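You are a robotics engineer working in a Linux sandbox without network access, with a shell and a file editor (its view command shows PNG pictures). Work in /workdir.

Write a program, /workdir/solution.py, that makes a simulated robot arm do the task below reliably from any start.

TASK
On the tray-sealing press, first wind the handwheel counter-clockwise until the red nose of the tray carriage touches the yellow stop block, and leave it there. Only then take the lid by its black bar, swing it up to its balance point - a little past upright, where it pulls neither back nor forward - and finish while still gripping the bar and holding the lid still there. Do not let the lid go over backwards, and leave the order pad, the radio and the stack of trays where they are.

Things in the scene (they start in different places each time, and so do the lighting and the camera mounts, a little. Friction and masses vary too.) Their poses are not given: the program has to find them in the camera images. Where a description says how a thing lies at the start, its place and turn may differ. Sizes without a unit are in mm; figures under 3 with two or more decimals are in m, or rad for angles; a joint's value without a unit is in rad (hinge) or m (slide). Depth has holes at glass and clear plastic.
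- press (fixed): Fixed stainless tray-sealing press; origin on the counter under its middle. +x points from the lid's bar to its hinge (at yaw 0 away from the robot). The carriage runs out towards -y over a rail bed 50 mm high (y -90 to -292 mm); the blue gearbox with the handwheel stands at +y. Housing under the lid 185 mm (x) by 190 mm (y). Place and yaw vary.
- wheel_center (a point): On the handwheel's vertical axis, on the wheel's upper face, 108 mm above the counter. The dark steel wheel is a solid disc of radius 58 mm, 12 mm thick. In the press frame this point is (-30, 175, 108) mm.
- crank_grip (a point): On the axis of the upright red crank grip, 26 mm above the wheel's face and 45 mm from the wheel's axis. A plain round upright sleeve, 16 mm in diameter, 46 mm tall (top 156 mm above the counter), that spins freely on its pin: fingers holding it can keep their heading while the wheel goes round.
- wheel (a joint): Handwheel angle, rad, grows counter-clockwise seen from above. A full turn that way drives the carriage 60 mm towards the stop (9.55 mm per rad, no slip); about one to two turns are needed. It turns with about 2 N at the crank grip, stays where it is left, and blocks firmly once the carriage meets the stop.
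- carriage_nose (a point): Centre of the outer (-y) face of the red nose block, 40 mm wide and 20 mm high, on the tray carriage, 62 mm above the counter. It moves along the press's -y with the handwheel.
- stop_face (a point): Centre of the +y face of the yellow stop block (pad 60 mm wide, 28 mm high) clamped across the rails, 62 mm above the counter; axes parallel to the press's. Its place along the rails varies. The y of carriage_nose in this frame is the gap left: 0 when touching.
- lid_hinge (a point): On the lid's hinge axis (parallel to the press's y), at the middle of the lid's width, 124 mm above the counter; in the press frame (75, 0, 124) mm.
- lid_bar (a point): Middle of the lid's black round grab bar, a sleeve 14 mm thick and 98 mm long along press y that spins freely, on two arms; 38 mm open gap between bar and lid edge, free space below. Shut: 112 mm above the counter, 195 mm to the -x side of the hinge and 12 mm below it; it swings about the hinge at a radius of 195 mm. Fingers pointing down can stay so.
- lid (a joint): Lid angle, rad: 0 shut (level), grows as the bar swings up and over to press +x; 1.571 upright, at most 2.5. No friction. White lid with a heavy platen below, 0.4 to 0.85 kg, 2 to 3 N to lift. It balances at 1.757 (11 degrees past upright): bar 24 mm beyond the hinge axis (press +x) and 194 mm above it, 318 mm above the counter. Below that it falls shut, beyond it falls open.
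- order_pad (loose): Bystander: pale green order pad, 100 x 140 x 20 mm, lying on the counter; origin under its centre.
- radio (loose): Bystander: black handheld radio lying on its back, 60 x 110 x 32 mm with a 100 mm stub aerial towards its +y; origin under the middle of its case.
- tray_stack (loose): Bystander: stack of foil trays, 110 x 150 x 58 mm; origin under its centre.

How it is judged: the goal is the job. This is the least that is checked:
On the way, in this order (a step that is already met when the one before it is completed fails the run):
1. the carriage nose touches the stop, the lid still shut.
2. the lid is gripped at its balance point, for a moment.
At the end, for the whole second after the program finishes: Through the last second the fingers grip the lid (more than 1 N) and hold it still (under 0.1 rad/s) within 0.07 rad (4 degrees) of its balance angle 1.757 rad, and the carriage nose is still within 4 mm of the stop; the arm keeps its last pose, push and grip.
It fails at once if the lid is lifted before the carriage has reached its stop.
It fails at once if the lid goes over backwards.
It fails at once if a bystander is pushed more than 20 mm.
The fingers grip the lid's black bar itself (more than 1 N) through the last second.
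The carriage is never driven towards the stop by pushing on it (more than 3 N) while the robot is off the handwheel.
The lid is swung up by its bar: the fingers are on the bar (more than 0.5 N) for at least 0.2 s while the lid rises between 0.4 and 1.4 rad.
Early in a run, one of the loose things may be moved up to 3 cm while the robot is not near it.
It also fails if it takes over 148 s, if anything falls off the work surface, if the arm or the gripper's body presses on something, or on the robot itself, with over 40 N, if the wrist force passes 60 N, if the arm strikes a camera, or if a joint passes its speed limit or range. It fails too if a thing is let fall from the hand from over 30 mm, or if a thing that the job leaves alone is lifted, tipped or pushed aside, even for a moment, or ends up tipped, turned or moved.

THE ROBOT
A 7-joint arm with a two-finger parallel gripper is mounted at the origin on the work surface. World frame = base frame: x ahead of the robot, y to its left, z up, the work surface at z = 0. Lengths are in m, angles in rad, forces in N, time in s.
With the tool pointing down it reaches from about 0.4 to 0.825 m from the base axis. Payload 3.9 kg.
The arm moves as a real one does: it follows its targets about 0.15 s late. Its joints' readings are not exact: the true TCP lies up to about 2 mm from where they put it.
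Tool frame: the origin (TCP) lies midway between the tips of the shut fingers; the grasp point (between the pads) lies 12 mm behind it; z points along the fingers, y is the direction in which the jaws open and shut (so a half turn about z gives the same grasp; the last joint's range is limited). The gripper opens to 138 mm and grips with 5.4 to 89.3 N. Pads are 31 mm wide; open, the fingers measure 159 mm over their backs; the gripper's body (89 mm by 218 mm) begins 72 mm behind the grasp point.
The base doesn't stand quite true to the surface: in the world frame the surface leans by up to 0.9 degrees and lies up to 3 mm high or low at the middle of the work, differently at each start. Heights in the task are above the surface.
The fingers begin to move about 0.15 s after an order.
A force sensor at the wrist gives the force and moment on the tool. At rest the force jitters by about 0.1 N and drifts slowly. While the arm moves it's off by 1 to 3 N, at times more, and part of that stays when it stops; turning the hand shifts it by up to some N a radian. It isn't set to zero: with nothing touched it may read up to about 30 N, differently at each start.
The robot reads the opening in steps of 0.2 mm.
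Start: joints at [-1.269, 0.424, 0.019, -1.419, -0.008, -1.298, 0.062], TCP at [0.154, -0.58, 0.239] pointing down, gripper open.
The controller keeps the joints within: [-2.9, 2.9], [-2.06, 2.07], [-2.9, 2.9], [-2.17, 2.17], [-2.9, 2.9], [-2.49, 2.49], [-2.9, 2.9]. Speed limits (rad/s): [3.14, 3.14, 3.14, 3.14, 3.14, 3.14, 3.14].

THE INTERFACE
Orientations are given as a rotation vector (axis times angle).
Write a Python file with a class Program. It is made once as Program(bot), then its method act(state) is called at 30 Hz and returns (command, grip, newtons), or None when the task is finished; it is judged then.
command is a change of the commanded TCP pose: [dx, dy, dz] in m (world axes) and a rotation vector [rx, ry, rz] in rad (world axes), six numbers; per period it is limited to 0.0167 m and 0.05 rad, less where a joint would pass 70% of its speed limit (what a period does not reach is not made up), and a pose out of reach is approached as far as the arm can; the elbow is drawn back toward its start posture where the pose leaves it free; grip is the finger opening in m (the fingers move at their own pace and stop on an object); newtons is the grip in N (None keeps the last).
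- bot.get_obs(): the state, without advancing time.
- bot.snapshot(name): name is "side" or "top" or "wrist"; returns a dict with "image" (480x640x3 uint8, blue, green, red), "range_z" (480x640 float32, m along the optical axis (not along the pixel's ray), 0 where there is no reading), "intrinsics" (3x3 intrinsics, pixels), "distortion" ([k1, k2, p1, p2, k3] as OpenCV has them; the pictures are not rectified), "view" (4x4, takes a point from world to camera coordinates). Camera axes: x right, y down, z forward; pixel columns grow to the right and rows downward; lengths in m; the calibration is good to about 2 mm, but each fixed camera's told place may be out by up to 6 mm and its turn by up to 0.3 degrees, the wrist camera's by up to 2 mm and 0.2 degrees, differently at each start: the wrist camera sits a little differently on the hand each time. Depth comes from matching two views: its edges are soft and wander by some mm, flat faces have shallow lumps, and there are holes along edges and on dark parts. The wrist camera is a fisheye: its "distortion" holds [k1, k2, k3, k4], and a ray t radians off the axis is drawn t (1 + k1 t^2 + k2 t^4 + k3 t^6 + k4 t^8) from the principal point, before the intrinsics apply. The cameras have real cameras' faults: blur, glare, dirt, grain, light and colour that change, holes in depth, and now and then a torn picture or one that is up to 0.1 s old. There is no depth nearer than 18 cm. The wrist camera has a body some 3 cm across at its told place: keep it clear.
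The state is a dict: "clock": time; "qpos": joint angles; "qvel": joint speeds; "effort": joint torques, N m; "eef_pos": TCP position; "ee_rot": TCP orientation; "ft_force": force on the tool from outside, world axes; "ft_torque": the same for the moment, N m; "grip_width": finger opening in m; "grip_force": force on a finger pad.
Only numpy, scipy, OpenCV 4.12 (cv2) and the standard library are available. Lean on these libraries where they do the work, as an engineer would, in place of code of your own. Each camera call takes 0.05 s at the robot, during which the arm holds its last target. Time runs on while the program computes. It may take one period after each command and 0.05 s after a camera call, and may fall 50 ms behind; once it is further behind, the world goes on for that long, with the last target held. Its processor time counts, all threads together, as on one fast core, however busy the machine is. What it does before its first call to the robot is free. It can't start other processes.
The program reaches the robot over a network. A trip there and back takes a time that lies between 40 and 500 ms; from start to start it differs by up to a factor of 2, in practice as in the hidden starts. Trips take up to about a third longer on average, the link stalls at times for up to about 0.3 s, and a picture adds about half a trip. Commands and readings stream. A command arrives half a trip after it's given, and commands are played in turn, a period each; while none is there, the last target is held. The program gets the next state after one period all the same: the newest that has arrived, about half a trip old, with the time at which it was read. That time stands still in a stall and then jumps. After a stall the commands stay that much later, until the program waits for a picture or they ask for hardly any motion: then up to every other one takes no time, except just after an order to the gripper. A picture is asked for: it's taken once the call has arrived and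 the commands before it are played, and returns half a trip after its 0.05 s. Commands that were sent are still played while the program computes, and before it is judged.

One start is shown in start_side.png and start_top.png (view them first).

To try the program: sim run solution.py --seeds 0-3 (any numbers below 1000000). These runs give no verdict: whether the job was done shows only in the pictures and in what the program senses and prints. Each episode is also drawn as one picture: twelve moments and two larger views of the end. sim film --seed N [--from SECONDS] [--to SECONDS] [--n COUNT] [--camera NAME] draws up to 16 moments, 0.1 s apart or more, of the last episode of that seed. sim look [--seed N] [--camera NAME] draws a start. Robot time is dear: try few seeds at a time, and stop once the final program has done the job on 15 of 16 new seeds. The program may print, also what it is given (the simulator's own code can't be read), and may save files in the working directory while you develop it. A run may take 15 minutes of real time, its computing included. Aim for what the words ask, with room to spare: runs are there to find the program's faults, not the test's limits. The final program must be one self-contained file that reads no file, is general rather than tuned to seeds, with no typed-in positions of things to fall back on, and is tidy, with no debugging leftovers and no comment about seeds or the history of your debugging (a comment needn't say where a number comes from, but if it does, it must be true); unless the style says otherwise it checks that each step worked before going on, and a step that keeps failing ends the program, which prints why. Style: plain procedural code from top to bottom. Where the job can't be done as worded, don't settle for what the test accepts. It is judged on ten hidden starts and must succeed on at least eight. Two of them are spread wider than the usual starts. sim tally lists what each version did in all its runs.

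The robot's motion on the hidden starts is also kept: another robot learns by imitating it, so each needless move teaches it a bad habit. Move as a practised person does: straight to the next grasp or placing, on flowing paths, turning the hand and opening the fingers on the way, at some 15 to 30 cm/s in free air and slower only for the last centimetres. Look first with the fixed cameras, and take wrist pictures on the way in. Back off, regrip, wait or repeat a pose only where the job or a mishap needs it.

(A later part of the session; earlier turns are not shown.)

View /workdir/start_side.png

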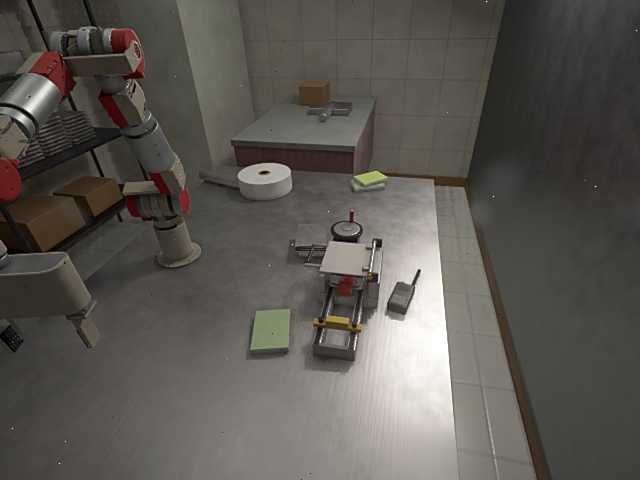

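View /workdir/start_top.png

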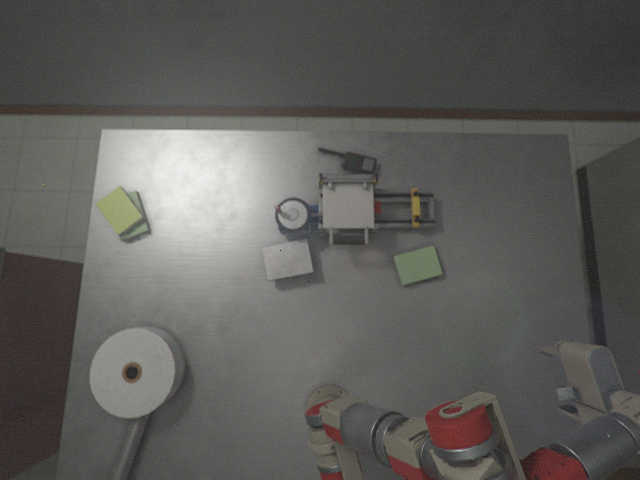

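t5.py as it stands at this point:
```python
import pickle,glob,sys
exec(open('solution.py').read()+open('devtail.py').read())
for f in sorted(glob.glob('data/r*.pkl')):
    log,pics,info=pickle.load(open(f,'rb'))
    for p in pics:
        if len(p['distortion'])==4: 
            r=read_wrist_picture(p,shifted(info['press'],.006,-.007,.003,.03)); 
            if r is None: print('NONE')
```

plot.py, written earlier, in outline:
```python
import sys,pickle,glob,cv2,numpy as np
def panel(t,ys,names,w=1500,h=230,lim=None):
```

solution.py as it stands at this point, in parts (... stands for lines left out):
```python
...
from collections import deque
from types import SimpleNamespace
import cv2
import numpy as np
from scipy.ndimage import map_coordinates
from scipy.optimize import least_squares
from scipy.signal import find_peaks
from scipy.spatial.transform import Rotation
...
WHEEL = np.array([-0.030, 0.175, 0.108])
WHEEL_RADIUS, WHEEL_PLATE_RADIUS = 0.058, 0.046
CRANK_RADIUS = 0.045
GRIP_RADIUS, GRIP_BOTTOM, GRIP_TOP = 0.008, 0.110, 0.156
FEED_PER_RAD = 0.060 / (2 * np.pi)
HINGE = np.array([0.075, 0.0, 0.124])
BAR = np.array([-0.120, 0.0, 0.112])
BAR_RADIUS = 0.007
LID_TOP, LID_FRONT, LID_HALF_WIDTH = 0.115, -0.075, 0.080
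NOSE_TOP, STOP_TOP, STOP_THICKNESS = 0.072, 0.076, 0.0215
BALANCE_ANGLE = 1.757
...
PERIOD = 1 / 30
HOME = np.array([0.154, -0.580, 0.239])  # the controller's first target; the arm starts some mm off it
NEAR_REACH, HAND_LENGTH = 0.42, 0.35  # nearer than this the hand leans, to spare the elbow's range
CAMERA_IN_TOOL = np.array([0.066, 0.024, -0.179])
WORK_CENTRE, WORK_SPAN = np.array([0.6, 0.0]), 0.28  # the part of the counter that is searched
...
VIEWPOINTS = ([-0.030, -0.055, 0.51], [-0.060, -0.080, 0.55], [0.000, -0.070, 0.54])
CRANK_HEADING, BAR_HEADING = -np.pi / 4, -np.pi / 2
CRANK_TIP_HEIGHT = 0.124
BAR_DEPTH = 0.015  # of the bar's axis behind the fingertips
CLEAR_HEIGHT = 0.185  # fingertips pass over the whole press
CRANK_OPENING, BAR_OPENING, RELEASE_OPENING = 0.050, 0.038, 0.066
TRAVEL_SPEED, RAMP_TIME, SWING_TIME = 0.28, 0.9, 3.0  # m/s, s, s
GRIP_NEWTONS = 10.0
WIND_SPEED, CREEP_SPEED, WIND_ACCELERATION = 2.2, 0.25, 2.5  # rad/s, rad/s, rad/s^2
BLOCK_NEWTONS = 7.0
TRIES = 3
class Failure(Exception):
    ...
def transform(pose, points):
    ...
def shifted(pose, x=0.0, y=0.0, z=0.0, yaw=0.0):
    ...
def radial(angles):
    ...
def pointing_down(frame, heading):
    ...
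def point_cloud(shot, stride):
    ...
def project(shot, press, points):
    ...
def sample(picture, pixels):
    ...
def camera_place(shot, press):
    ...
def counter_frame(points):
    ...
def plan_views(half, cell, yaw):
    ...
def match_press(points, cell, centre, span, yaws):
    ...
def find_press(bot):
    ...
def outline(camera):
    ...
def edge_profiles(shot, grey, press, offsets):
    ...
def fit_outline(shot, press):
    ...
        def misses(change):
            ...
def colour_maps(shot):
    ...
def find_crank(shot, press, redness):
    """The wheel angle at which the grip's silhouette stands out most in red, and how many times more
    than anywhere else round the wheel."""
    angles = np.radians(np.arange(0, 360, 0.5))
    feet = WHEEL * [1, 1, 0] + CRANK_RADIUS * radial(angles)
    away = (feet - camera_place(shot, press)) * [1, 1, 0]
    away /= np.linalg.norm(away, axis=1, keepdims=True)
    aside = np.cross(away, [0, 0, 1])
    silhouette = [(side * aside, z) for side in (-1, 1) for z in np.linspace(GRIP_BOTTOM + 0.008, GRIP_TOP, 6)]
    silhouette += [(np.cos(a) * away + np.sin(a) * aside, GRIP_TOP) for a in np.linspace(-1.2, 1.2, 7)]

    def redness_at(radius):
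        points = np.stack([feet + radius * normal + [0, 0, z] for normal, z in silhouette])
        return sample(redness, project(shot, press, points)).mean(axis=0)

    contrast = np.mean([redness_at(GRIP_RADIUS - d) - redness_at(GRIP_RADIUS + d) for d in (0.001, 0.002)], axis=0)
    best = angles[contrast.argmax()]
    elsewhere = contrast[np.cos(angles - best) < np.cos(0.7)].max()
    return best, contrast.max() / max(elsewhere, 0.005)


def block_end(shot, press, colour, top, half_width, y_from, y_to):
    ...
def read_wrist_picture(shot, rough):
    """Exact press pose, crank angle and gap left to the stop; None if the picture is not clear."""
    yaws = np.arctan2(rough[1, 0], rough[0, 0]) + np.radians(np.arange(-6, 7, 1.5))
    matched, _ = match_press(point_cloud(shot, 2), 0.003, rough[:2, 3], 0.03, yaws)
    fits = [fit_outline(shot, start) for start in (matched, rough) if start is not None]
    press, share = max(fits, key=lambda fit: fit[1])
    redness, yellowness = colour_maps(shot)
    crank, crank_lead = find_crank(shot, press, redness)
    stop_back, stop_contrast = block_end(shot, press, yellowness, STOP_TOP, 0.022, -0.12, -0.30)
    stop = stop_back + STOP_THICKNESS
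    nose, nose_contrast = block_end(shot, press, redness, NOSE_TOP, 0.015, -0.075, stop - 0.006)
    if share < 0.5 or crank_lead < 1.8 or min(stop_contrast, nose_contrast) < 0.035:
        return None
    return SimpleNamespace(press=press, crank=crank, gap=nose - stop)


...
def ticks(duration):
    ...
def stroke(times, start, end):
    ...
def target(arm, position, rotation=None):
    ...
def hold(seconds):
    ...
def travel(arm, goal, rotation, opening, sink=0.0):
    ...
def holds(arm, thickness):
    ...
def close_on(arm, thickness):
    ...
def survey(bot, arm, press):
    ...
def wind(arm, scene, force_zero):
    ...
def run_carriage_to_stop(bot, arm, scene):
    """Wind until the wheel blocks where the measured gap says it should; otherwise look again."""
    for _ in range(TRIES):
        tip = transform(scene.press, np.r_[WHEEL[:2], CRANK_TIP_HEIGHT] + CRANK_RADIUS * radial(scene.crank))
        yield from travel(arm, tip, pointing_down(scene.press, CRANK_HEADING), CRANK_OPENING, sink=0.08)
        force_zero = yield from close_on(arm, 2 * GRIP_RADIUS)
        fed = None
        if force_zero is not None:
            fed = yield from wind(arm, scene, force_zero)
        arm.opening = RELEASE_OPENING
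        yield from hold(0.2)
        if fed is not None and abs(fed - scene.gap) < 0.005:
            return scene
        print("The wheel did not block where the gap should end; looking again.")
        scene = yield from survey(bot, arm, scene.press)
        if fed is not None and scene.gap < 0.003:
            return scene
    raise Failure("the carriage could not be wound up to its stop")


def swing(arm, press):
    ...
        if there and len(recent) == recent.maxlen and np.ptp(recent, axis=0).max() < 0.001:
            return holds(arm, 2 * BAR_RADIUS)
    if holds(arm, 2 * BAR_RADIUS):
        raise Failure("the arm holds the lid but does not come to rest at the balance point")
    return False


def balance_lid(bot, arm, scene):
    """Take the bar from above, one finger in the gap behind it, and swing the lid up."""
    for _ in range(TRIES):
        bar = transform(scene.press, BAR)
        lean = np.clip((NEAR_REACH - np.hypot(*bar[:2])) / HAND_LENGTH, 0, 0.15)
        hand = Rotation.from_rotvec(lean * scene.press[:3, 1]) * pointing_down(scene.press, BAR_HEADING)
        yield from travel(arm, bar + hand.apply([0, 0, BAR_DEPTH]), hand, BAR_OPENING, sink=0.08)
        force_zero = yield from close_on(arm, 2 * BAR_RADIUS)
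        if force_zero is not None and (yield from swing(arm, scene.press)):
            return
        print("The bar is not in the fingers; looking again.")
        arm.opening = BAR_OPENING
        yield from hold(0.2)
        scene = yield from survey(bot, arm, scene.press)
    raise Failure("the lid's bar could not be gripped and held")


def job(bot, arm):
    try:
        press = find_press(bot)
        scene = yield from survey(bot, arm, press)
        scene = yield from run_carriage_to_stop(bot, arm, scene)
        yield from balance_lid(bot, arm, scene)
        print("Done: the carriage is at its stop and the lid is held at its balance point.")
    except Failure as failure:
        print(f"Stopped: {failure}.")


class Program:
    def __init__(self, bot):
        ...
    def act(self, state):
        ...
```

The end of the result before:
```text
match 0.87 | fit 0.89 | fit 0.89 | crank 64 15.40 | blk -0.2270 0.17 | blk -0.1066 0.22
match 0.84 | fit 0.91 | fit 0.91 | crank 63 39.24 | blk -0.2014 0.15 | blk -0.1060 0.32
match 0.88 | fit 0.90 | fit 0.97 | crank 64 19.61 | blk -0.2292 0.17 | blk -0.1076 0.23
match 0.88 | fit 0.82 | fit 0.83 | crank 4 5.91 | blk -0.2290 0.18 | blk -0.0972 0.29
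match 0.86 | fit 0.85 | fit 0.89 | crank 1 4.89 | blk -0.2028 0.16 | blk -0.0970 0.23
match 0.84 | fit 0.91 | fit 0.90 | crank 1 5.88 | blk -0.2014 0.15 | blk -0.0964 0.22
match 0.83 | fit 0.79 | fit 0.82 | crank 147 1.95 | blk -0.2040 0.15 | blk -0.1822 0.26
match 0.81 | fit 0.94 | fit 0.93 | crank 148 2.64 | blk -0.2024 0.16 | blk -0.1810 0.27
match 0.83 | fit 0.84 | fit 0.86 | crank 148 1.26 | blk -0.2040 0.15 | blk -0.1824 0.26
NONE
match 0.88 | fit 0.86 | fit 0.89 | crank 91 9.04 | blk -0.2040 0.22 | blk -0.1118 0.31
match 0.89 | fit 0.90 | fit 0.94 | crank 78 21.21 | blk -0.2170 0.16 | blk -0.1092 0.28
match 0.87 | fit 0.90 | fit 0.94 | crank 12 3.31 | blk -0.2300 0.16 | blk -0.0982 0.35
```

```bash
cd /workdir; python3 - <<'E'
s=open('solution.py').read()
def rep(a,b):
    global s
    assert s.count(a)==1,a
    s=s.replace(a,b)
rep('''    def redness_at(radius):
        points = np.stack([feet + radius * normal + [0, 0, z] for normal, z in silhouette])
        return sample(redness, project(shot, press, points)).mean(axis=0)

    contrast = np.mean([redness_at(GRIP_RADIUS - d) - redness_at(GRIP_RADIUS + d) for d in (0.001, 0.002)], axis=0)
''','''    steel = np.median(sample(redness, project(shot, press, WHEEL + 0.035 * radial(angles))))

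    def redness_at(radius):
        points = np.stack([feet + radius * normal + [0, 0, z] for normal, z in silhouette])
        return np.maximum(sample(redness, project(shot, press, points)), steel).mean(axis=0)

    contrast = np.mean([redness_at(GRIP_RADIUS - d) - redness_at(GRIP_RADIUS + d) for d in (0.0015, 0.003)], axis=0)
''')
rep("GRIP_TOP) for a in np.linspace(-1.2, 1.2, 7)]\n\n","GRIP_TOP) for a in np.linspace(-1.2, 1.2, 7)]\n")
rep("crank_lead < 1.8","crank_lead < 2.0")
open('solution.py','w').write(s)
E
python3 t5.py | grep -v ^press
```

```text
match 0.87 | fit 0.89 | fit 0.89 | crank 63 53.54 | blk -0.2270 0.17 | blk -0.1066 0.22
match 0.84 | fit 0.91 | fit 0.91 | crank 62 53.36 | blk -0.2014 0.15 | blk -0.1060 0.32
match 0.88 | fit 0.90 | fit 0.97 | crank 63 54.63 | blk -0.2292 0.17 | blk -0.1076 0.23
match 0.88 | fit 0.82 | fit 0.83 | crank 4 4.42 | blk -0.2290 0.18 | blk -0.0972 0.29
match 0.86 | fit 0.85 | fit 0.89 | crank 358 20.30 | blk -0.2028 0.16 | blk -0.0970 0.23
match 0.84 | fit 0.91 | fit 0.90 | crank 0 5.69 | blk -0.2014 0.15 | blk -0.0964 0.22
match 0.83 | fit 0.79 | fit 0.82 | crank 147 4.87 | blk -0.2040 0.15 | blk -0.1822 0.26
match 0.81 | fit 0.94 | fit 0.93 | crank 149 6.62 | blk -0.2024 0.16 | blk -0.1810 0.27
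match 0.83 | fit 0.84 | fit 0.86 | crank 146 3.56 | blk -0.2040 0.15 | blk -0.1824 0.26
match 0.88 | fit 0.86 | fit 0.89 | crank 91 16.55 | blk -0.2040 0.22 | blk -0.1118 0.31
match 0.89 | fit 0.90 | fit 0.94 | crank 78 63.97 | blk -0.2170 0.16 | blk -0.1092 0.28
match 0.87 | fit 0.90 | fit 0.94 | crank 12 3.28 | blk -0.2300 0.16 | blk -0.0982 0.35
```

```bash
cd /workdir; python3 - <<'E'
s=open('solution.py').read()
def rep(a,b):
    global s
    assert s.count(a)==1,a
    s=s.replace(a,b)
rep('''    silhouette += [(np.cos(a) * away + np.sin(a) * aside, GRIP_TOP) for a in np.linspace(-1.2, 1.2, 7)]
''','''    silhouette += [(end * np.cos(a) * away + np.sin(a) * aside, z)
                   for end, z in ((-1, GRIP_BOTTOM), (1, GRIP_TOP)) for a in np.linspace(-1.0, 1.0, 5)]
''')
rep("np.cos(0.7)","np.cos(1.0)")
open('solution.py','w').write(s)
E
python3 t5.py | grep -v ^press;  cat solution.py devtail.py fault.py > expf.py; sim run expf.py --seeds 9
```

```text
match 0.87 | fit 0.89 | fit 0.89 | crank 64 51.08 | blk -0.2270 0.17 | blk -0.1066 0.22
match 0.84 | fit 0.91 | fit 0.91 | crank 62 52.75 | blk -0.2014 0.15 | blk -0.1060 0.32
match 0.88 | fit 0.90 | fit 0.97 | crank 64 51.93 | blk -0.2292 0.17 | blk -0.1076 0.23
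match 0.88 | fit 0.82 | fit 0.83 | crank 6 55.78 | blk -0.2290 0.18 | blk -0.0972 0.29
match 0.86 | fit 0.85 | fit 0.89 | crank 2 18.46 | blk -0.2028 0.16 | blk -0.0970 0.23
match 0.84 | fit 0.91 | fit 0.90 | crank 4 21.01 | blk -0.2014 0.15 | blk -0.0964 0.22
match 0.83 | fit 0.79 | fit 0.82 | crank 146 4.20 | blk -0.2040 0.15 | blk -0.1822 0.26
match 0.81 | fit 0.94 | fit 0.93 | crank 147 6.01 | blk -0.2024 0.16 | blk -0.1810 0.27
match 0.83 | fit 0.84 | fit 0.86 | crank 146 3.06 | blk -0.2040 0.15 | blk -0.1824 0.26
match 0.88 | fit 0.86 | fit 0.89 | crank 91 17.40 | blk -0.2040 0.22 | blk -0.1118 0.31
match 0.89 | fit 0.90 | fit 0.94 | crank 78 62.51 | blk -0.2170 0.16 | blk -0.1092 0.28
match 0.87 | fit 0.90 | fit 0.94 | crank 14 70.69 | blk -0.2300 0.16 | blk -0.0982 0.35
seed 9: ran (41.73 s, 0.38 s of it while the program computed)
  peaks (forces smoothed over 0.04 s; joint_speed as a share of its limit): {'wrist_N': 16.61, 'joint_speed': 0.39}
  printed:
    match 0.61 | match 0.86 | fit 0.84 | fit 0.89 | crank 2 18.45 | blk -0.2028 0.16 | blk -0.0970 0.23
    press [ 0.6444 -0.0243 -0.0032] yaw 8.1 gap 0.0843
    match 0.83 | fit 0.92 | fit 0.91 | crank 4 21.01 | blk -0.2014 0.15 | blk -0.0964 0.22
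    press [ 0.6439 -0.0256 -0.002 ] yaw 8.1 gap 0.0835
    grasp off [ 0.4  1.4 -0.3] w 0.0162
    fed-gap 8.18
    The wheel did not block where the gap should end; looking again.
    match 0.82 | fit 0.80 | fit 0.81 | crank 148 3.54 | blk -0.2026 0.15 | blk -0.1812 0.27
    press [ 0.6439 -0.0247 -0.0024] yaw 8.2 gap -0.0001
    grasp off [-1.5  0.2 -0.9] w 0.0139
    The bar is not in the fingers; looking again.
    match 0.82 | fit 0.80 | fit 0.77 | crank 147 4.06 | blk -0.2028 0.16 | blk -0.1812 0.27
    press [ 0.644  -0.0249 -0.0023] yaw 8.1 gap 0.0001
    grasp off [-1.3  0.2 -0.6] w 0.0139
    end off [-0.3 -1.6  0.1] vs vision [-3.8 -1.4 -0.4]
    Done: the carriage is at its stop and the lid is held at its balance point.
    data/r1799223713_10160.pkl
seed 9 drawn, picture: /workdir/pics/film_13_9.png
1 run
```

```bash
cd /workdir; python3 - <<'E'
s=open('solution.py').read()
def rep(a,b):
    global s
    assert s.count(a)==1,a
    s=s.replace(a,b)
rep('''        if fed is not None and abs(fed - scene.gap) < 0.005:
''','''        if fed is not None and abs(fed - scene.gap) < 0.005:
            print(f"The carriage blocked after {fed * 1000:.1f} mm; the gap seen was {scene.gap * 1000:.1f} mm.")
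''')
rep('''        if force_zero is not None and (yield from swing(arm, scene.press)):
            return
''','''        if force_zero is not None and (yield from swing(arm, scene.press)):
            print(f"The lid is held at {lid_angle(arm, scene.press):.3f} rad; it balances at {BALANCE_ANGLE} rad.")
            return
''')
rep('''def balance_lid(''','''def lid_angle(arm, press):
    """The lid's angle, from where the hand holds the bar."""
    bar = arm.state["eef_pos"] - Rotation.from_rotvec(arm.state["ee_rot"]).apply([0, 0, BAR_DEPTH])
    now, shut = transform(np.linalg.inv(press), bar) - HINGE, BAR - HINGE
    return np.arctan2(now[2], -now[0]) - np.arctan2(shut[2], -shut[0])


def balance_lid(''')
rep('''        print("Done: the carriage is at its stop and the lid is held at its balance point.")
''','')
open('solution.py','w').write(s)
E
sed -n '1,50p;255,460p' solution.py; sim run solution.py --seeds 100-107
```

```text
"""Tray-sealing press: wind the carriage to its stop, then hold the lid at its balance point.

The press is found roughly in a fixed camera's depth picture and exactly in one wrist picture
taken on the way in. Each step is a generator that yields one pose change per control period.
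"""
from collections import deque
from types import SimpleNamespace

import cv2
import numpy as np
from scipy.ndimage import map_coordinates
from scipy.optimize import least_squares
from scipy.signal import find_peaks
from scipy.spatial.transform import Rotation

# The press, in its own frame (m, rad).
WHEEL = np.array([-0.030, 0.175, 0.108])
WHEEL_RADIUS, WHEEL_PLATE_RADIUS = 0.058, 0.046
CRANK_RADIUS = 0.045
GRIP_RADIUS, GRIP_BOTTOM, GRIP_TOP = 0.008, 0.110, 0.156
FEED_PER_RAD = 0.060 / (2 * np.pi)
HINGE = np.array([0.075, 0.0, 0.124])
BAR = np.array([-0.120, 0.0, 0.112])
BAR_RADIUS = 0.007
LID_TOP, LID_FRONT, LID_HALF_WIDTH = 0.115, -0.075, 0.080
NOSE_TOP, STOP_TOP, STOP_THICKNESS = 0.072, 0.076, 0.0215
BALANCE_ANGLE = 1.757

# The robot.
PERIOD = 1 / 30
HOME = np.array([0.154, -0.580, 0.239])  # the controller's first target; the arm starts some mm off it
NEAR_REACH, HAND_LENGTH = 0.42, 0.35  # nearer than this the hand leans, to spare the elbow's range
CAMERA_IN_TOOL = np.array([0.066, 0.024, -0.179])
WORK_CENTRE, WORK_SPAN = np.array([0.6, 0.0]), 0.28  # the part of the counter that is searched

# How the job is done. Places and headings are in the press frame.
VIEWPOINTS = ([-0.030, -0.055, 0.51], [-0.060, -0.080, 0.55], [0.000, -0.070, 0.54])
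CRANK_HEADING, BAR_HEADING = -np.pi / 4, -np.pi / 2
CRANK_TIP_HEIGHT = 0.124
BAR_DEPTH = 0.015  # of the bar's axis behind the fingertips
CLEAR_HEIGHT = 0.185  # fingertips pass over the whole press
CRANK_OPENING, BAR_OPENING, RELEASE_OPENING = 0.050, 0.038, 0.066
TRAVEL_SPEED, RAMP_TIME, SWING_TIME = 0.28, 0.9, 3.0  # m/s, s, s
GRIP_NEWTONS = 10.0
WIND_SPEED, CREEP_SPEED, WIND_ACCELERATION = 2.2, 0.25, 2.5  # rad/s, rad/s, rad/s^2
BLOCK_NEWTONS = 7.0
TRIES = 3


class Failure(Exception):
        return np.maximum(sample(redness, project(shot, press, points)), steel).mean(axis=0)

    contrast = np.mean([redness_at(GRIP_RADIUS - d) - redness_at(GRIP_RADIUS + d) for d in (0.0015, 0.003)], axis=0)
    best = angles[contrast.argmax()]
    elsewhere = contrast[np.cos(angles - best) < np.cos(1.0)].max()
    return best, contrast.max() / max(elsewhere, 0.005)


def block_end(shot, press, colour, top, half_width, y_from, y_to):
    """Press y of the outer (-y) top edge of a coloured block between the rails, and its contrast."""
    ys = np.arange(y_from, y_to, -0.0002)
    grid = np.stack(np.broadcast_arrays(np.linspace(-half_width, half_width, 15), ys[:, None], top), -1)
    profile = np.median(sample(colour, project(shot, press, grid)), axis=1)
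    drop = np.correlate(profile, np.r_[np.ones(10), 0, -np.ones(10)] / 10)
    # The outermost strong drop: the tray's contents, further in, are coloured too.
    peaks, _ = find_peaks(drop, height=max(drop.max() / 2, 0.0), distance=25)
    return (ys[10 + peaks[-1]], drop[peaks[-1]]) if len(peaks) else (y_to, 0.0)


def read_wrist_picture(shot, rough):
    """Exact press pose, crank angle and gap left to the stop; None if the picture is not clear."""
    yaws = np.arctan2(rough[1, 0], rough[0, 0]) + np.radians(np.arange(-6, 7, 1.5))
    matched, _ = match_press(point_cloud(shot, 2), 0.003, rough[:2, 3], 0.03, yaws)
    fits = [fit_outline(shot, start) for start in (matched, rough) if start is not None]
    press, share = max(fits, key=lambda fit: fit[1])
    redness, yellowness = colour_maps(shot)
    crank, crank_lead = find_crank(shot, press, redness)
    stop_back, stop_contrast = block_end(shot, press, yellowness, STOP_TOP, 0.022, -0.12, -0.30)
    stop = stop_back + STOP_THICKNESS
    nose, nose_contrast = block_end(shot, press, redness, NOSE_TOP, 0.015, -0.075, stop - 0.006)
    if share < 0.5 or crank_lead < 2.0 or min(stop_contrast, nose_contrast) < 0.035:
        return None
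    return SimpleNamespace(press=press, crank=crank, gap=nose - stop)


# ---------------------------------------------------------------- moving

def ticks(duration):
    return (np.arange(np.ceil(duration / PERIOD)) + 0.5) * PERIOD


def stroke(times, start, end):
    """Progress from 0 to 1 between two times, at a steady speed between smooth ramps."""
    ramp = min(RAMP_TIME, (end - start) / 2)
    speed = 1 - np.cos(np.pi * np.clip(np.minimum(times - start, end - times) / ramp, 0, 1))
    return np.cumsum(speed) / speed.sum()


def target(arm, position, rotation=None):
    """The command that takes the arm's target to this pose."""
    rotation = arm.rotation if rotation is None else rotation
    command = np.r_[position - arm.position, (rotation * arm.rotation.inv()).as_rotvec()]
    arm.position, arm.rotation = position, rotation
    return command


def hold(seconds):
    for _ in ticks(seconds):
        yield np.zeros(6)


def travel(arm, goal, rotation, opening, sink=0.0):
    """One flowing move in overlapping strokes: up out of the press if need be, across while turning,
    and down by `sink`. The fingers take their new opening on the way."""
    start, start_rotation = arm.position, arm.rotation
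    lift = max(CLEAR_HEIGHT - start[2], 0.0)
    up, down = np.array([0, 0, lift]), np.array([0, 0, -sink])
    across = goal - start - up - down
    turn = (rotation * start_rotation.inv()).as_rotvec()
    leave = 0.45 if lift else 0.0
    arrive = leave + max(RAMP_TIME + np.linalg.norm(across) / TRAVEL_SPEED, 1.5 * np.linalg.norm(turn))
    times = ticks(arrive + (0.6 if sink else 0.0))
    strokes = stroke(times, 0, 0.8), stroke(times, leave, arrive), stroke(times, arrive - 0.7, arrive + 0.6)
    for t, risen, crossed, sunk in zip(times, *strokes):
        if t > leave + 0.3:
            arm.opening = opening
        yield target(arm, start + up * risen + across * crossed + down * sunk,
                     Rotation.from_rotvec(turn * crossed) * start_rotation)


def holds(arm, thickness):
    return arm.state["grip_force"] > GRIP_NEWTONS / 2 and abs(arm.state["grip_width"] - thickness) < 0.004


def close_on(arm, thickness):
    """Shut the fingers. Returns the wrist force just before they touched, or None if they missed."""
    arm.opening = 0.0
    free = deque([arm.state["ft_force"]], maxlen=7)
    for _ in ticks(2.5):
        yield np.zeros(6)
        if holds(arm, thickness):
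            return np.median(free, axis=0)
        if arm.state["grip_width"] > thickness + 0.01:
            free.append(arm.state["ft_force"])
    return None


# ---------------------------------------------------------------- the steps of the job

def survey(bot, arm, press):
    """Go over the press and measure it in a wrist picture; an unclear one is retaken from elsewhere."""
    hand = pointing_down(press, 0)
    for viewpoint in VIEWPOINTS:
        yield from travel(arm, transform(press, viewpoint) - hand.apply(CAMERA_IN_TOOL), hand, CRANK_OPENING)
        yield from hold(0.2)
        scene = read_wrist_picture(bot.snapshot("wrist"), press)
        state = bot.get_obs()
        if np.linalg.norm(state["eef_pos"] - arm.position) > 0.015:
            # Part of a move was not reached: count on from where the arm comes to rest.
            yield from hold(1.5)
            arm.position, arm.rotation = arm.state["eef_pos"], Rotation.from_rotvec(arm.state["ee_rot"])
        if scene is not None:
            return scene
    raise Failure("the wrist camera does not show the press, its crank, nose and stop clearly")


def wind(arm, scene, force_zero):
    """Crank counter-clockwise until the wheel blocks. Returns the carriage's travel, or None if it never does."""
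    press, world_to_press = scene.press, np.linalg.inv(scene.press)
    centre = np.r_[WHEEL[:2], CRANK_TIP_HEIGHT]
    expected = scene.crank + scene.gap / FEED_PER_RAD
    angle = actual = scene.crank
    speed = 0.0
    recent = deque(maxlen=7)
    while angle < expected + 3.0:
        # Brisk for most of the way, creeping over the last millimetre of the gap.
        brisk_left = max(expected - 0.001 / FEED_PER_RAD - angle, 0.0)
        braking = np.sqrt(CREEP_SPEED ** 2 + 2 * WIND_ACCELERATION * brisk_left)
        speed = min(speed + WIND_ACCELERATION * PERIOD, WIND_SPEED, braking)
        angle += speed * PERIOD
        yield target(arm, transform(press, centre + CRANK_RADIUS * radial(angle)))
        if arm.state["grip_width"] < GRIP_RADIUS:
            return None

        # The crank forces the hand onto the true circle, so the centre is corrected towards that.
        spoke = transform(world_to_press, arm.state["eef_pos"]) - centre
        turned = (np.arctan2(spoke[1], spoke[0]) - actual + np.pi) % (2 * np.pi) - np.pi
        actual += turned
        centre += min(abs(turned), 0.2) * (np.hypot(*spoke[:2]) - CRANK_RADIUS) * radial(actual)

        # Blocked: the crank pushes back and has stopped going round.
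        drag = (force_zero - arm.state["ft_force"]) @ press[:3, :3] @ radial(actual + np.pi / 2)
        if not recent or arm.state["clock"] > recent[-1][0]:
            recent.append((arm.state["clock"], actual, drag))
        times, angles, drags = np.transpose(recent)
        stalled = len(recent) == recent.maxlen and angles[-1] - angles[0] < 0.6 * speed * (times[-1] - times[0])
        if stalled and drags[-3:].min() > BLOCK_NEWTONS:
            # Ease off the push, so that the hand does not spring forward when it lets go.
            for eased in angle + (actual - angle) * stroke(ticks(0.3), 0, 0.3):
                yield target(arm, transform(press, centre + CRANK_RADIUS * radial(eased)))
            return (actual - scene.crank) * FEED_PER_RAD
    return None


def run_carriage_to_stop(bot, arm, scene):
    """Wind until the wheel blocks where the measured gap says it should; otherwise look again."""
    for _ in range(TRIES):
        tip = transform(scene.press, np.r_[WHEEL[:2], CRANK_TIP_HEIGHT] + CRANK_RADIUS * radial(scene.crank))
        yield from travel(arm, tip, pointing_down(scene.press, CRANK_HEADING), CRANK_OPENING, sink=0.08)
        force_zero = yield from close_on(arm, 2 * GRIP_RADIUS)
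        fed = None
        if force_zero is not None:
            fed = yield from wind(arm, scene, force_zero)
        arm.opening = RELEASE_OPENING
        yield from hold(0.2)
        if fed is not None and abs(fed - scene.gap) < 0.005:
            print(f"The carriage blocked after {fed * 1000:.1f} mm; the gap seen was {scene.gap * 1000:.1f} mm.")
            return scene
        print("The wheel did not block where the gap should end; looking again.")
        scene = yield from survey(bot, arm, scene.press)
        if fed is not None and scene.gap < 0.003:
            return scene
    raise Failure("the carriage could not be wound up to its stop")


def swing(arm, press):
    """Carry the bar round the hinge to the balance point. True if it is then held still there."""
    start, grasp = arm.position, arm.state["eef_pos"]
    times = ticks(SWING_TIME)
    for swung, centred in zip(stroke(times, 0, SWING_TIME), stroke(times, 0, 0.6)):
        lid = Rotation.from_rotvec([0, BALANCE_ANGLE * swung, 0])
        arc = press[:3, :3] @ (lid.apply(BAR - HINGE) - (BAR - HINGE))
        yield target(arm, start + (grasp - start) * centred + arc)
        if arm.state["grip_width"] < BAR_RADIUS:
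            return False
    recent = deque(maxlen=8)
    for _ in ticks(4.0):
        yield np.zeros(6)
        recent.append(arm.state["eef_pos"])
        there = np.linalg.norm(recent[-1] - arm.position) < 0.006
        if there and len(recent) == recent.maxlen and np.ptp(recent, axis=0).max() < 0.001:
            return holds(arm, 2 * BAR_RADIUS)
    if holds(arm, 2 * BAR_RADIUS):
        raise Failure("the arm holds the lid but does not come to rest at the balance point")
    return False


def lid_angle(arm, press):
    """The lid's angle, from where the hand holds the bar."""
    bar = arm.state["eef_pos"] - Rotation.from_rotvec(arm.state["ee_rot"]).apply([0, 0, BAR_DEPTH])
    now, shut = transform(np.linalg.inv(press), bar) - HINGE, BAR - HINGE
    return np.arctan2(now[2], -now[0]) - np.arctan2(shut[2], -shut[0])


def balance_lid(bot, arm, scene):
    """Take the bar from above, one finger in the gap behind it, and swing the lid up."""
seed 100: ran (25.17 s, 0.18 s of it while the program computed)
  peaks (forces smoothed over 0.04 s; joint_speed as a share of its limit): {'wrist_N': 23.39, 'joint_speed': 0.36}
  printed:
    The carriage blocked after 87.1 mm; the gap seen was 87.3 mm.
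    The lid is held at 1.749 rad; it balances at 1.757 rad.
seed 101: ran (22.82 s, 0.19 s of it while the program computed)
  peaks (forces smoothed over 0.04 s; joint_speed as a share of its limit): {'wrist_N': 14.63, 'joint_speed': 0.39}
  printed:
    The carriage blocked after 65.4 mm; the gap seen was 65.3 mm.
    The lid is held at 1.749 rad; it balances at 1.757 rad.
seed 102: ran (22.93 s, 0.2 s of it while the program computed)
  peaks (forces smoothed over 0.04 s; joint_speed as a share of its limit): {'wrist_N': 22.34, 'joint_speed': 0.41}
  printed:
    The carriage blocked after 88.0 mm; the gap seen was 88.1 mm.
    The lid is held at 1.746 rad; it balances at 1.757 rad.
seed 103: ran (24.32 s, 0.17 s of it while the program computed)
  peaks (forces smoothed over 0.04 s; joint_speed as a share of its limit): {'wrist_N': 21.77, 'joint_speed': 0.45}
  printed:
    The carriage blocked after 111.5 mm; the gap seen was 113.1 mm.
    The lid is held at 1.748 rad; it balances at 1.757 rad.
seed 104: ran (24.7 s, 0.17 s of it while the program computed)
  peaks (forces smoothed over 0.04 s; joint_speed as a share of its limit): {'wrist_N': 19.68, 'joint_speed': 0.39}
  printed:
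    The carriage blocked after 80.1 mm; the gap seen was 79.7 mm.
    The lid is held at 1.757 rad; it balances at 1.757 rad.
seed 105: ran (28.16 s, 0.33 s of it while the program computed)
  peaks (forces smoothed over 0.04 s; joint_speed as a share of its limit): {'wrist_N': 16.54, 'joint_speed': 0.39}
  printed:
    The carriage blocked after 108.1 mm; the gap seen was 109.7 mm.
    The lid is held at 1.758 rad; it balances at 1.757 rad.
seed 106: ran (26.17 s, 0.19 s of it while the program computed)
  peaks (forces smoothed over 0.04 s; joint_speed as a share of its limit): {'wrist_N': 15.92, 'joint_speed': 0.36}
  printed:
    The carriage blocked after 117.1 mm; the gap seen was 119.1 mm.
    The lid is held at 1.750 rad; it balances at 1.757 rad.
seed 107: ran (25.36 s, 0.18 s of it while the program computed)
  peaks (forces smoothed over 0.04 s; joint_speed as a share of its limit): {'wrist_N': 16.27, 'joint_speed': 0.39}
  printed:
    The carriage blocked after 123.0 mm; the gap seen was 123.7 mm.
    The lid is held at 1.752 rad; it balances at 1.757 rad.
seed 100 drawn, picture: /workdir/pics/film_21_100.png
seed 101 drawn, picture: /workdir/pics/film_21_101.png
seed 102 drawn, picture: /workdir/pics/film_21_102.png
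seed 103 drawn, picture: /workdir/pics/film_21_103.png
seed 104 drawn, picture: /workdir/pics/film_21_104.png
seed 105 drawn, picture: /workdir/pics/film_21_105.png
seed 106 drawn, picture: /workdir/pics/film_21_106.png
seed 107 drawn, picture: /workdir/pics/film_21_107.png
8 run
```

```bash
cd /workdir; sim run solution.py --seeds 108-115; sim tally; python3 -c "
import cv2,numpy as np,glob
a=[cv2.imread(sorted(glob.glob(f'pics/film_*_{s}.png'))[-1]) for s in range(100,116)]
w=[np.hstack([x[675:1000,200:480],x[760:1085,760:1000]]) for x in a]
w=[cv2.resize(x,None,fx=.95,fy=.95) for x in w]
cv2.imwrite('m.png',np.vstack([np.hstack(w[i:i+4]) for i in range(0,16,4)]))"; sim film --seed 105 --from 15 --to 27 --n 16 --camera wrist
```

View /workdir/m.png

```text
seed 108: ran (42.57 s, 0.28 s of it while the program computed)
  peaks (forces smoothed over 0.04 s; joint_speed as a share of its limit): {'wrist_N': 18.03, 'joint_speed': 0.34}
  printed:
    The wheel did not block where the gap should end; looking again.
    The wheel did not block where the gap should end; looking again.
    The wheel did not block where the gap should end; looking again.
    Stopped: the carriage could not be wound up to its stop.
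seed 109: ran (25.6 s, 0.18 s of it while the program computed)
  peaks (forces smoothed over 0.04 s; joint_speed as a share of its limit): {'wrist_N': 15.58, 'joint_speed': 0.36}
  printed:
    The carriage blocked after 109.9 mm; the gap seen was 112.1 mm.
    The lid is held at 1.744 rad; it balances at 1.757 rad.
seed 110: ran (25.36 s, 0.17 s of it while the program computed)
  peaks (forces smoothed over 0.04 s; joint_speed as a share of its limit): {'wrist_N': 15.05, 'joint_speed': 0.36}
  printed:
    The carriage blocked after 84.4 mm; the gap seen was 83.5 mm.
    The lid is held at 1.752 rad; it balances at 1.757 rad.
seed 111: ran (25.81 s, 0.17 s of it while the program computed)
  peaks (forces smoothed over 0.04 s; joint_speed as a share of its limit): {'wrist_N': 16.54, 'joint_speed': 0.39}
  printed:
    The carriage blocked after 119.8 mm; the gap seen was 122.7 mm.
    The lid is held at 1.755 rad; it balances at 1.757 rad.
seed 112: ran (24.16 s, 0.16 s of it while the program computed)
  peaks (forces smoothed over 0.04 s; joint_speed as a share of its limit): {'wrist_N': 21.42, 'joint_speed': 0.36}
  printed:
    The carriage blocked after 99.2 mm; the gap seen was 100.3 mm.
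    The lid is held at 1.754 rad; it balances at 1.757 rad.
seed 113: ran (22.77 s, 0.16 s of it while the program computed)
  peaks (forces smoothed over 0.04 s; joint_speed as a share of its limit): {'wrist_N': 16.27, 'joint_speed': 0.39}
  printed:
    The carriage blocked after 79.3 mm; the gap seen was 79.7 mm.
    The lid is held at 1.741 rad; it balances at 1.757 rad.
seed 114: ran (22.38 s, 0.17 s of it while the program computed)
  peaks (forces smoothed over 0.04 s; joint_speed as a share of its limit): {'wrist_N': 18.86, 'joint_speed': 0.41}
  printed:
    The carriage blocked after 80.7 mm; the gap seen was 80.7 mm.
    The lid is held at 1.758 rad; it balances at 1.757 rad.
seed 115: ran (25.55 s, 0.17 s of it while the program computed)
  peaks (forces smoothed over 0.04 s; joint_speed as a share of its limit): {'wrist_N': 17.64, 'joint_speed': 0.38}
  printed:
    The carriage blocked after 120.1 mm; the gap seen was 121.1 mm.
    The lid is held at 1.741 rad; it balances at 1.757 rad.
seed 108 drawn, picture: /workdir/pics/film_29_108.png
seed 109 drawn, picture: /workdir/pics/film_29_109.png
seed 110 drawn, picture: /workdir/pics/film_29_110.png
seed 111 drawn, picture: /workdir/pics/film_29_111.png
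seed 112 drawn, picture: /workdir/pics/film_29_112.png
seed 113 drawn, picture: /workdir/pics/film_29_113.png
seed 114 drawn, picture: /workdir/pics/film_29_114.png
seed 115 drawn, picture: /workdir/pics/film_29_115.png
8 run
version 1, probe.py: 2 runs, on seeds 0-1; peak wrist force 3 N, highest fall 0 mm, largest shift of a thing to be left alone 0 mm
version 2, probe2.py: 2 runs, on seeds 0-1; peak wrist force 4 N, highest fall 0 mm, largest shift of a thing to be left alone 0 mm
version 3, exp.py: 2 runs, on seeds 0-1; peak wrist force 23 N, highest fall 0 mm, largest shift of a thing to be left alone 0 mm
version 4, exp.py: 2 runs, on seeds 1,5; peak wrist force 18 N, highest fall 0 mm, largest shift of a thing to be left alone 0 mm
version 5, expf.py: 1 runs, on seeds 9; peak wrist force 17 N, highest fall 0 mm, largest shift of a thing to be left alone 0 mm
version 6, exp.py: 3 runs, on seeds 6-8; peak wrist force 22 N, highest fall 0 mm, largest shift of a thing to be left alone 0 mm
version 7, expf.py: 1 runs, on seeds 9; peak wrist force 17 N, highest fall 0 mm, largest shift of a thing to be left alone 0 mm
version 8, solution.py as it stands: 16 runs, on seeds 100-115; peak wrist force 23 N, highest fall 0 mm, largest shift of a thing to be left alone 0 mm
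picture: /workdir/pics/part_0_105.png
```

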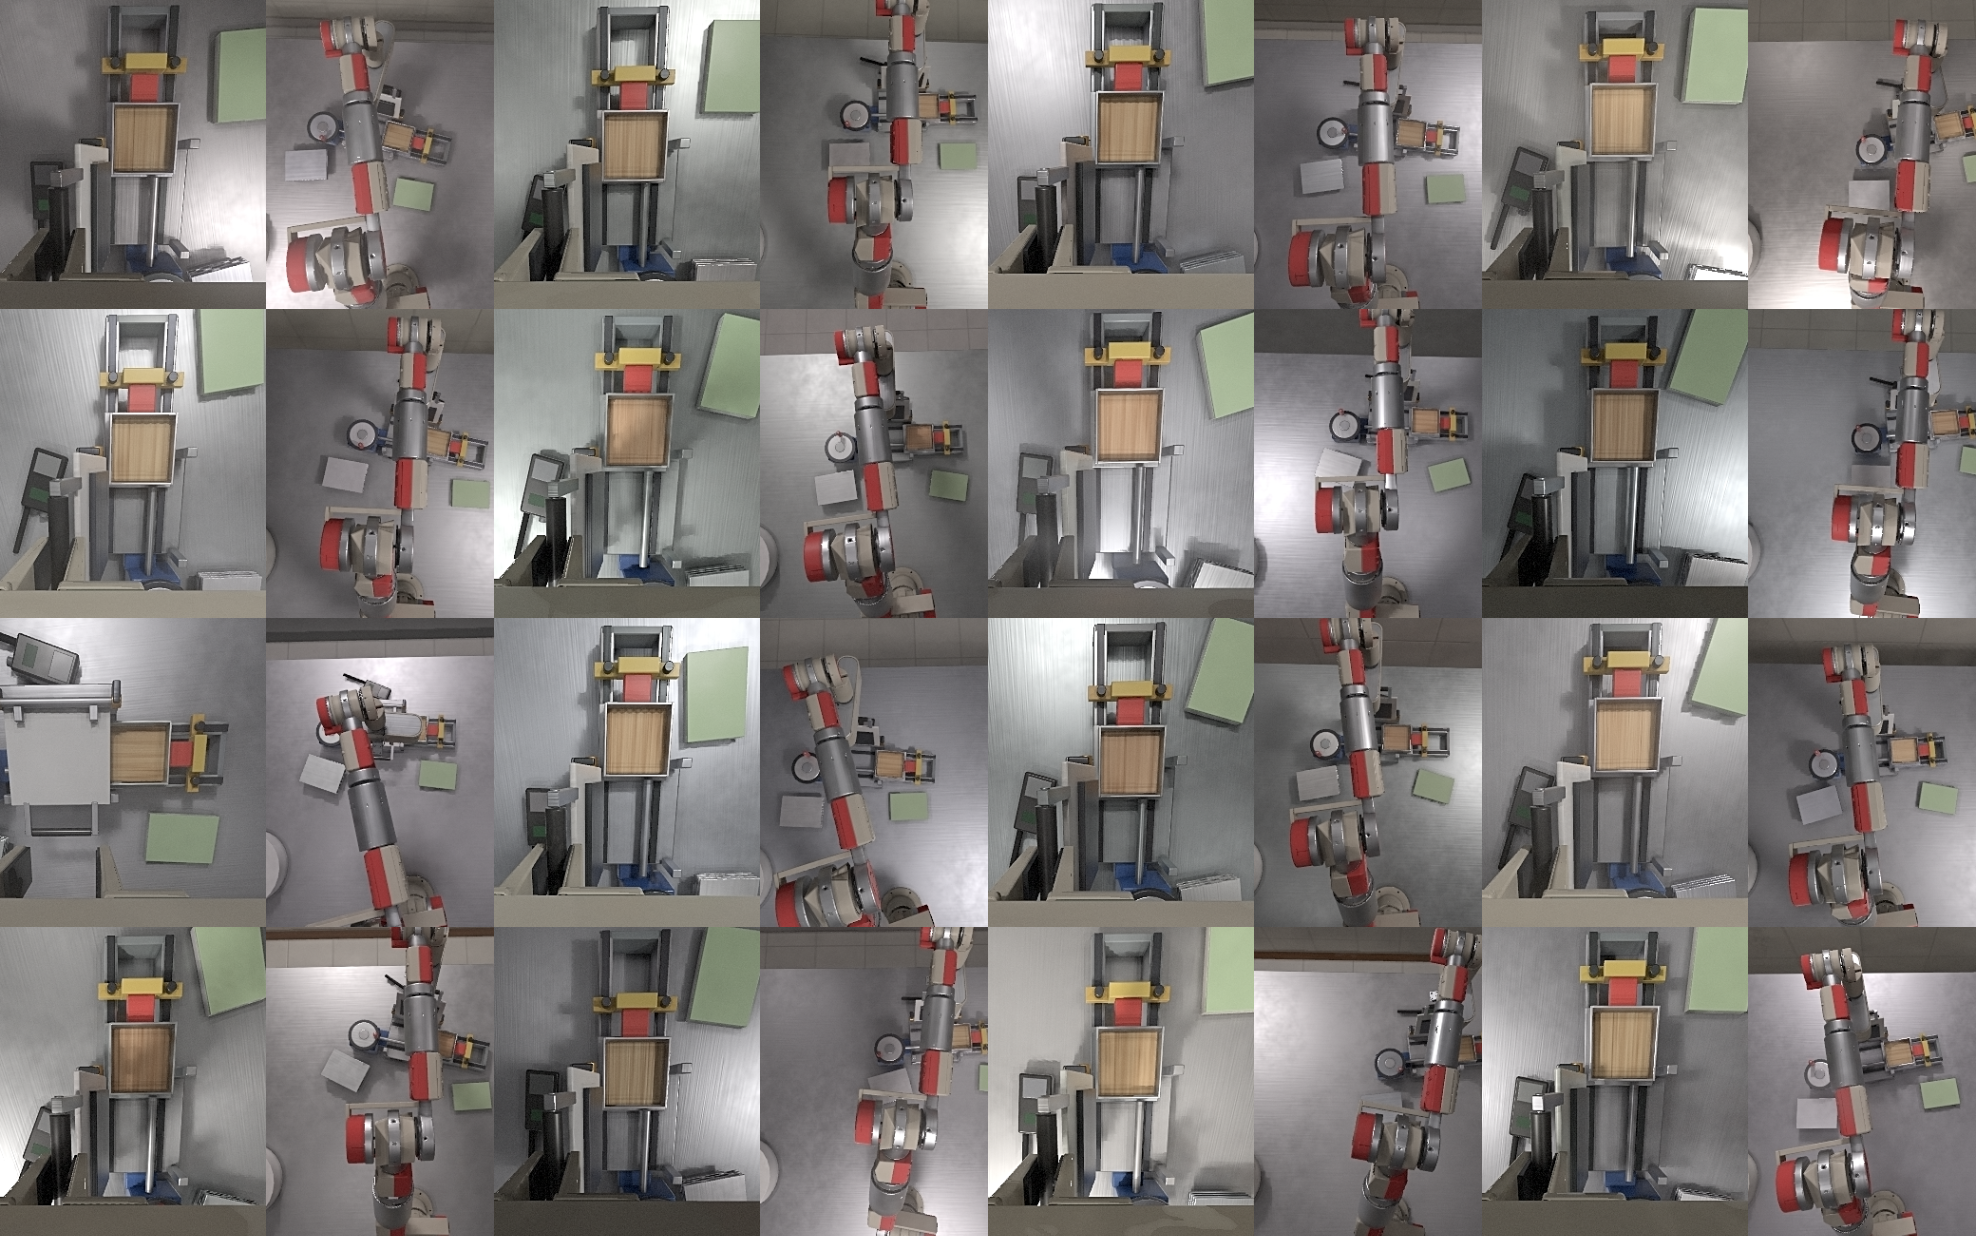

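```bash
cd /workdir; cat solution.py devtail.py > exp.py; sim run exp.py --seeds 108; python3 - <<'E'
import pickle,glob,numpy as np,cv2
from plot import panel
f=sorted(glob.glob('data/r*.pkl'))[-1]
log,pics,info=pickle.load(open(f,'rb')); P=info['press']; R=P[:3,:3]
ph=np.array([l[0] for l in log]); g=lambda k:np.array([l[1][k] for l in log])
t=g('clock'); p=(g('eef_pos')-P[:3,3])@R; F=(g('ft_force')-info['zero'])@R; w=g('grip_width'); gf=g('grip_force')
s=slice(np.argmax(ph=='close'),None); r=p[s]-[-.03,.175,.124]; a=np.unwrap(np.arctan2(r[:,1],r[:,0])); e=np.c_[np.cos(a),np.sin(a)]
Fr=(F[s,:2]*e).sum(1); Ft=F[s,1]*e[:,0]-F[s,0]*e[:,1]
A=[panel(t[s],[Fr,Ft,F[s,2],gf[s]],['Fr','Ft','Fz','grip']),panel(t[s],[np.hypot(r[:,0],r[:,1])*1e3-45,r[:,2]*1e3,w[s]*1e3-16,(a-info['angle'])*9.549-info['gap']*1e3],['dr','dz','w-16','-gap'],lim=(-10,10))]
A.append(cv2.resize(np.hstack([q['image'] for q in pics if q['name']=='wrist'][:3]),(1500,375)))
cv2.imwrite('m.png',np.vstack(A))
E
```

View /workdir/m.png

View /workdir/pics/part_0_105.png

```text
seed 108: ran (42.58 s, 0.23 s of it while the program computed)
  peaks (forces smoothed over 0.04 s; joint_speed as a share of its limit): {'wrist_N': 18.33, 'joint_speed': 0.34}
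  printed:
    match 0.80 | match 0.88 | fit 0.89 | fit 0.90 | crank 51 62.04 | blk -0.2460 0.16 | blk -0.1048 0.32
    press [0.626  0.1115 0.0013] yaw -4.2 gap 0.1197
    grasp off [ 1.3  1.3 -0.3] w 0.0158
    fed-gap None
    The wheel did not block where the gap should end; looking again.
    match 0.79 | fit 0.88 | fit 0.90 | crank 36 62.45 | blk -0.2464 0.17 | blk -0.2242 0.30
    press [0.6258 0.1115 0.001 ] yaw -4.1 gap 0.0007
    grasp off [ 1.9  0.1 -0.3] w 0.0158
    fed-gap None
    The wheel did not block where the gap should end; looking again.
    match 0.78 | fit 0.89 | fit 0.93 | crank 36 63.55 | blk -0.2460 0.18 | blk -0.2244 0.33
    press [0.6259 0.1114 0.0014] yaw -4.1 gap 0.0001
    grasp off [ 1.5  0.6 -0.3] w 0.0158
    fed-gap None
    The wheel did not block where the gap should end; looking again.
    match 0.79 | fit 0.87 | fit 0.92 | crank 35 63.36 | blk -0.2464 0.17 | blk -0.2246 0.33
    press [0.6258 0.1116 0.0009] yaw -4.1 gap 0.0003
    Stopped: the carriage could not be wound up to its stop.
    data/r1799223865_23123.pkl
seed 108 drawn, picture: /workdir/pics/film_30_108.png
1 run
```

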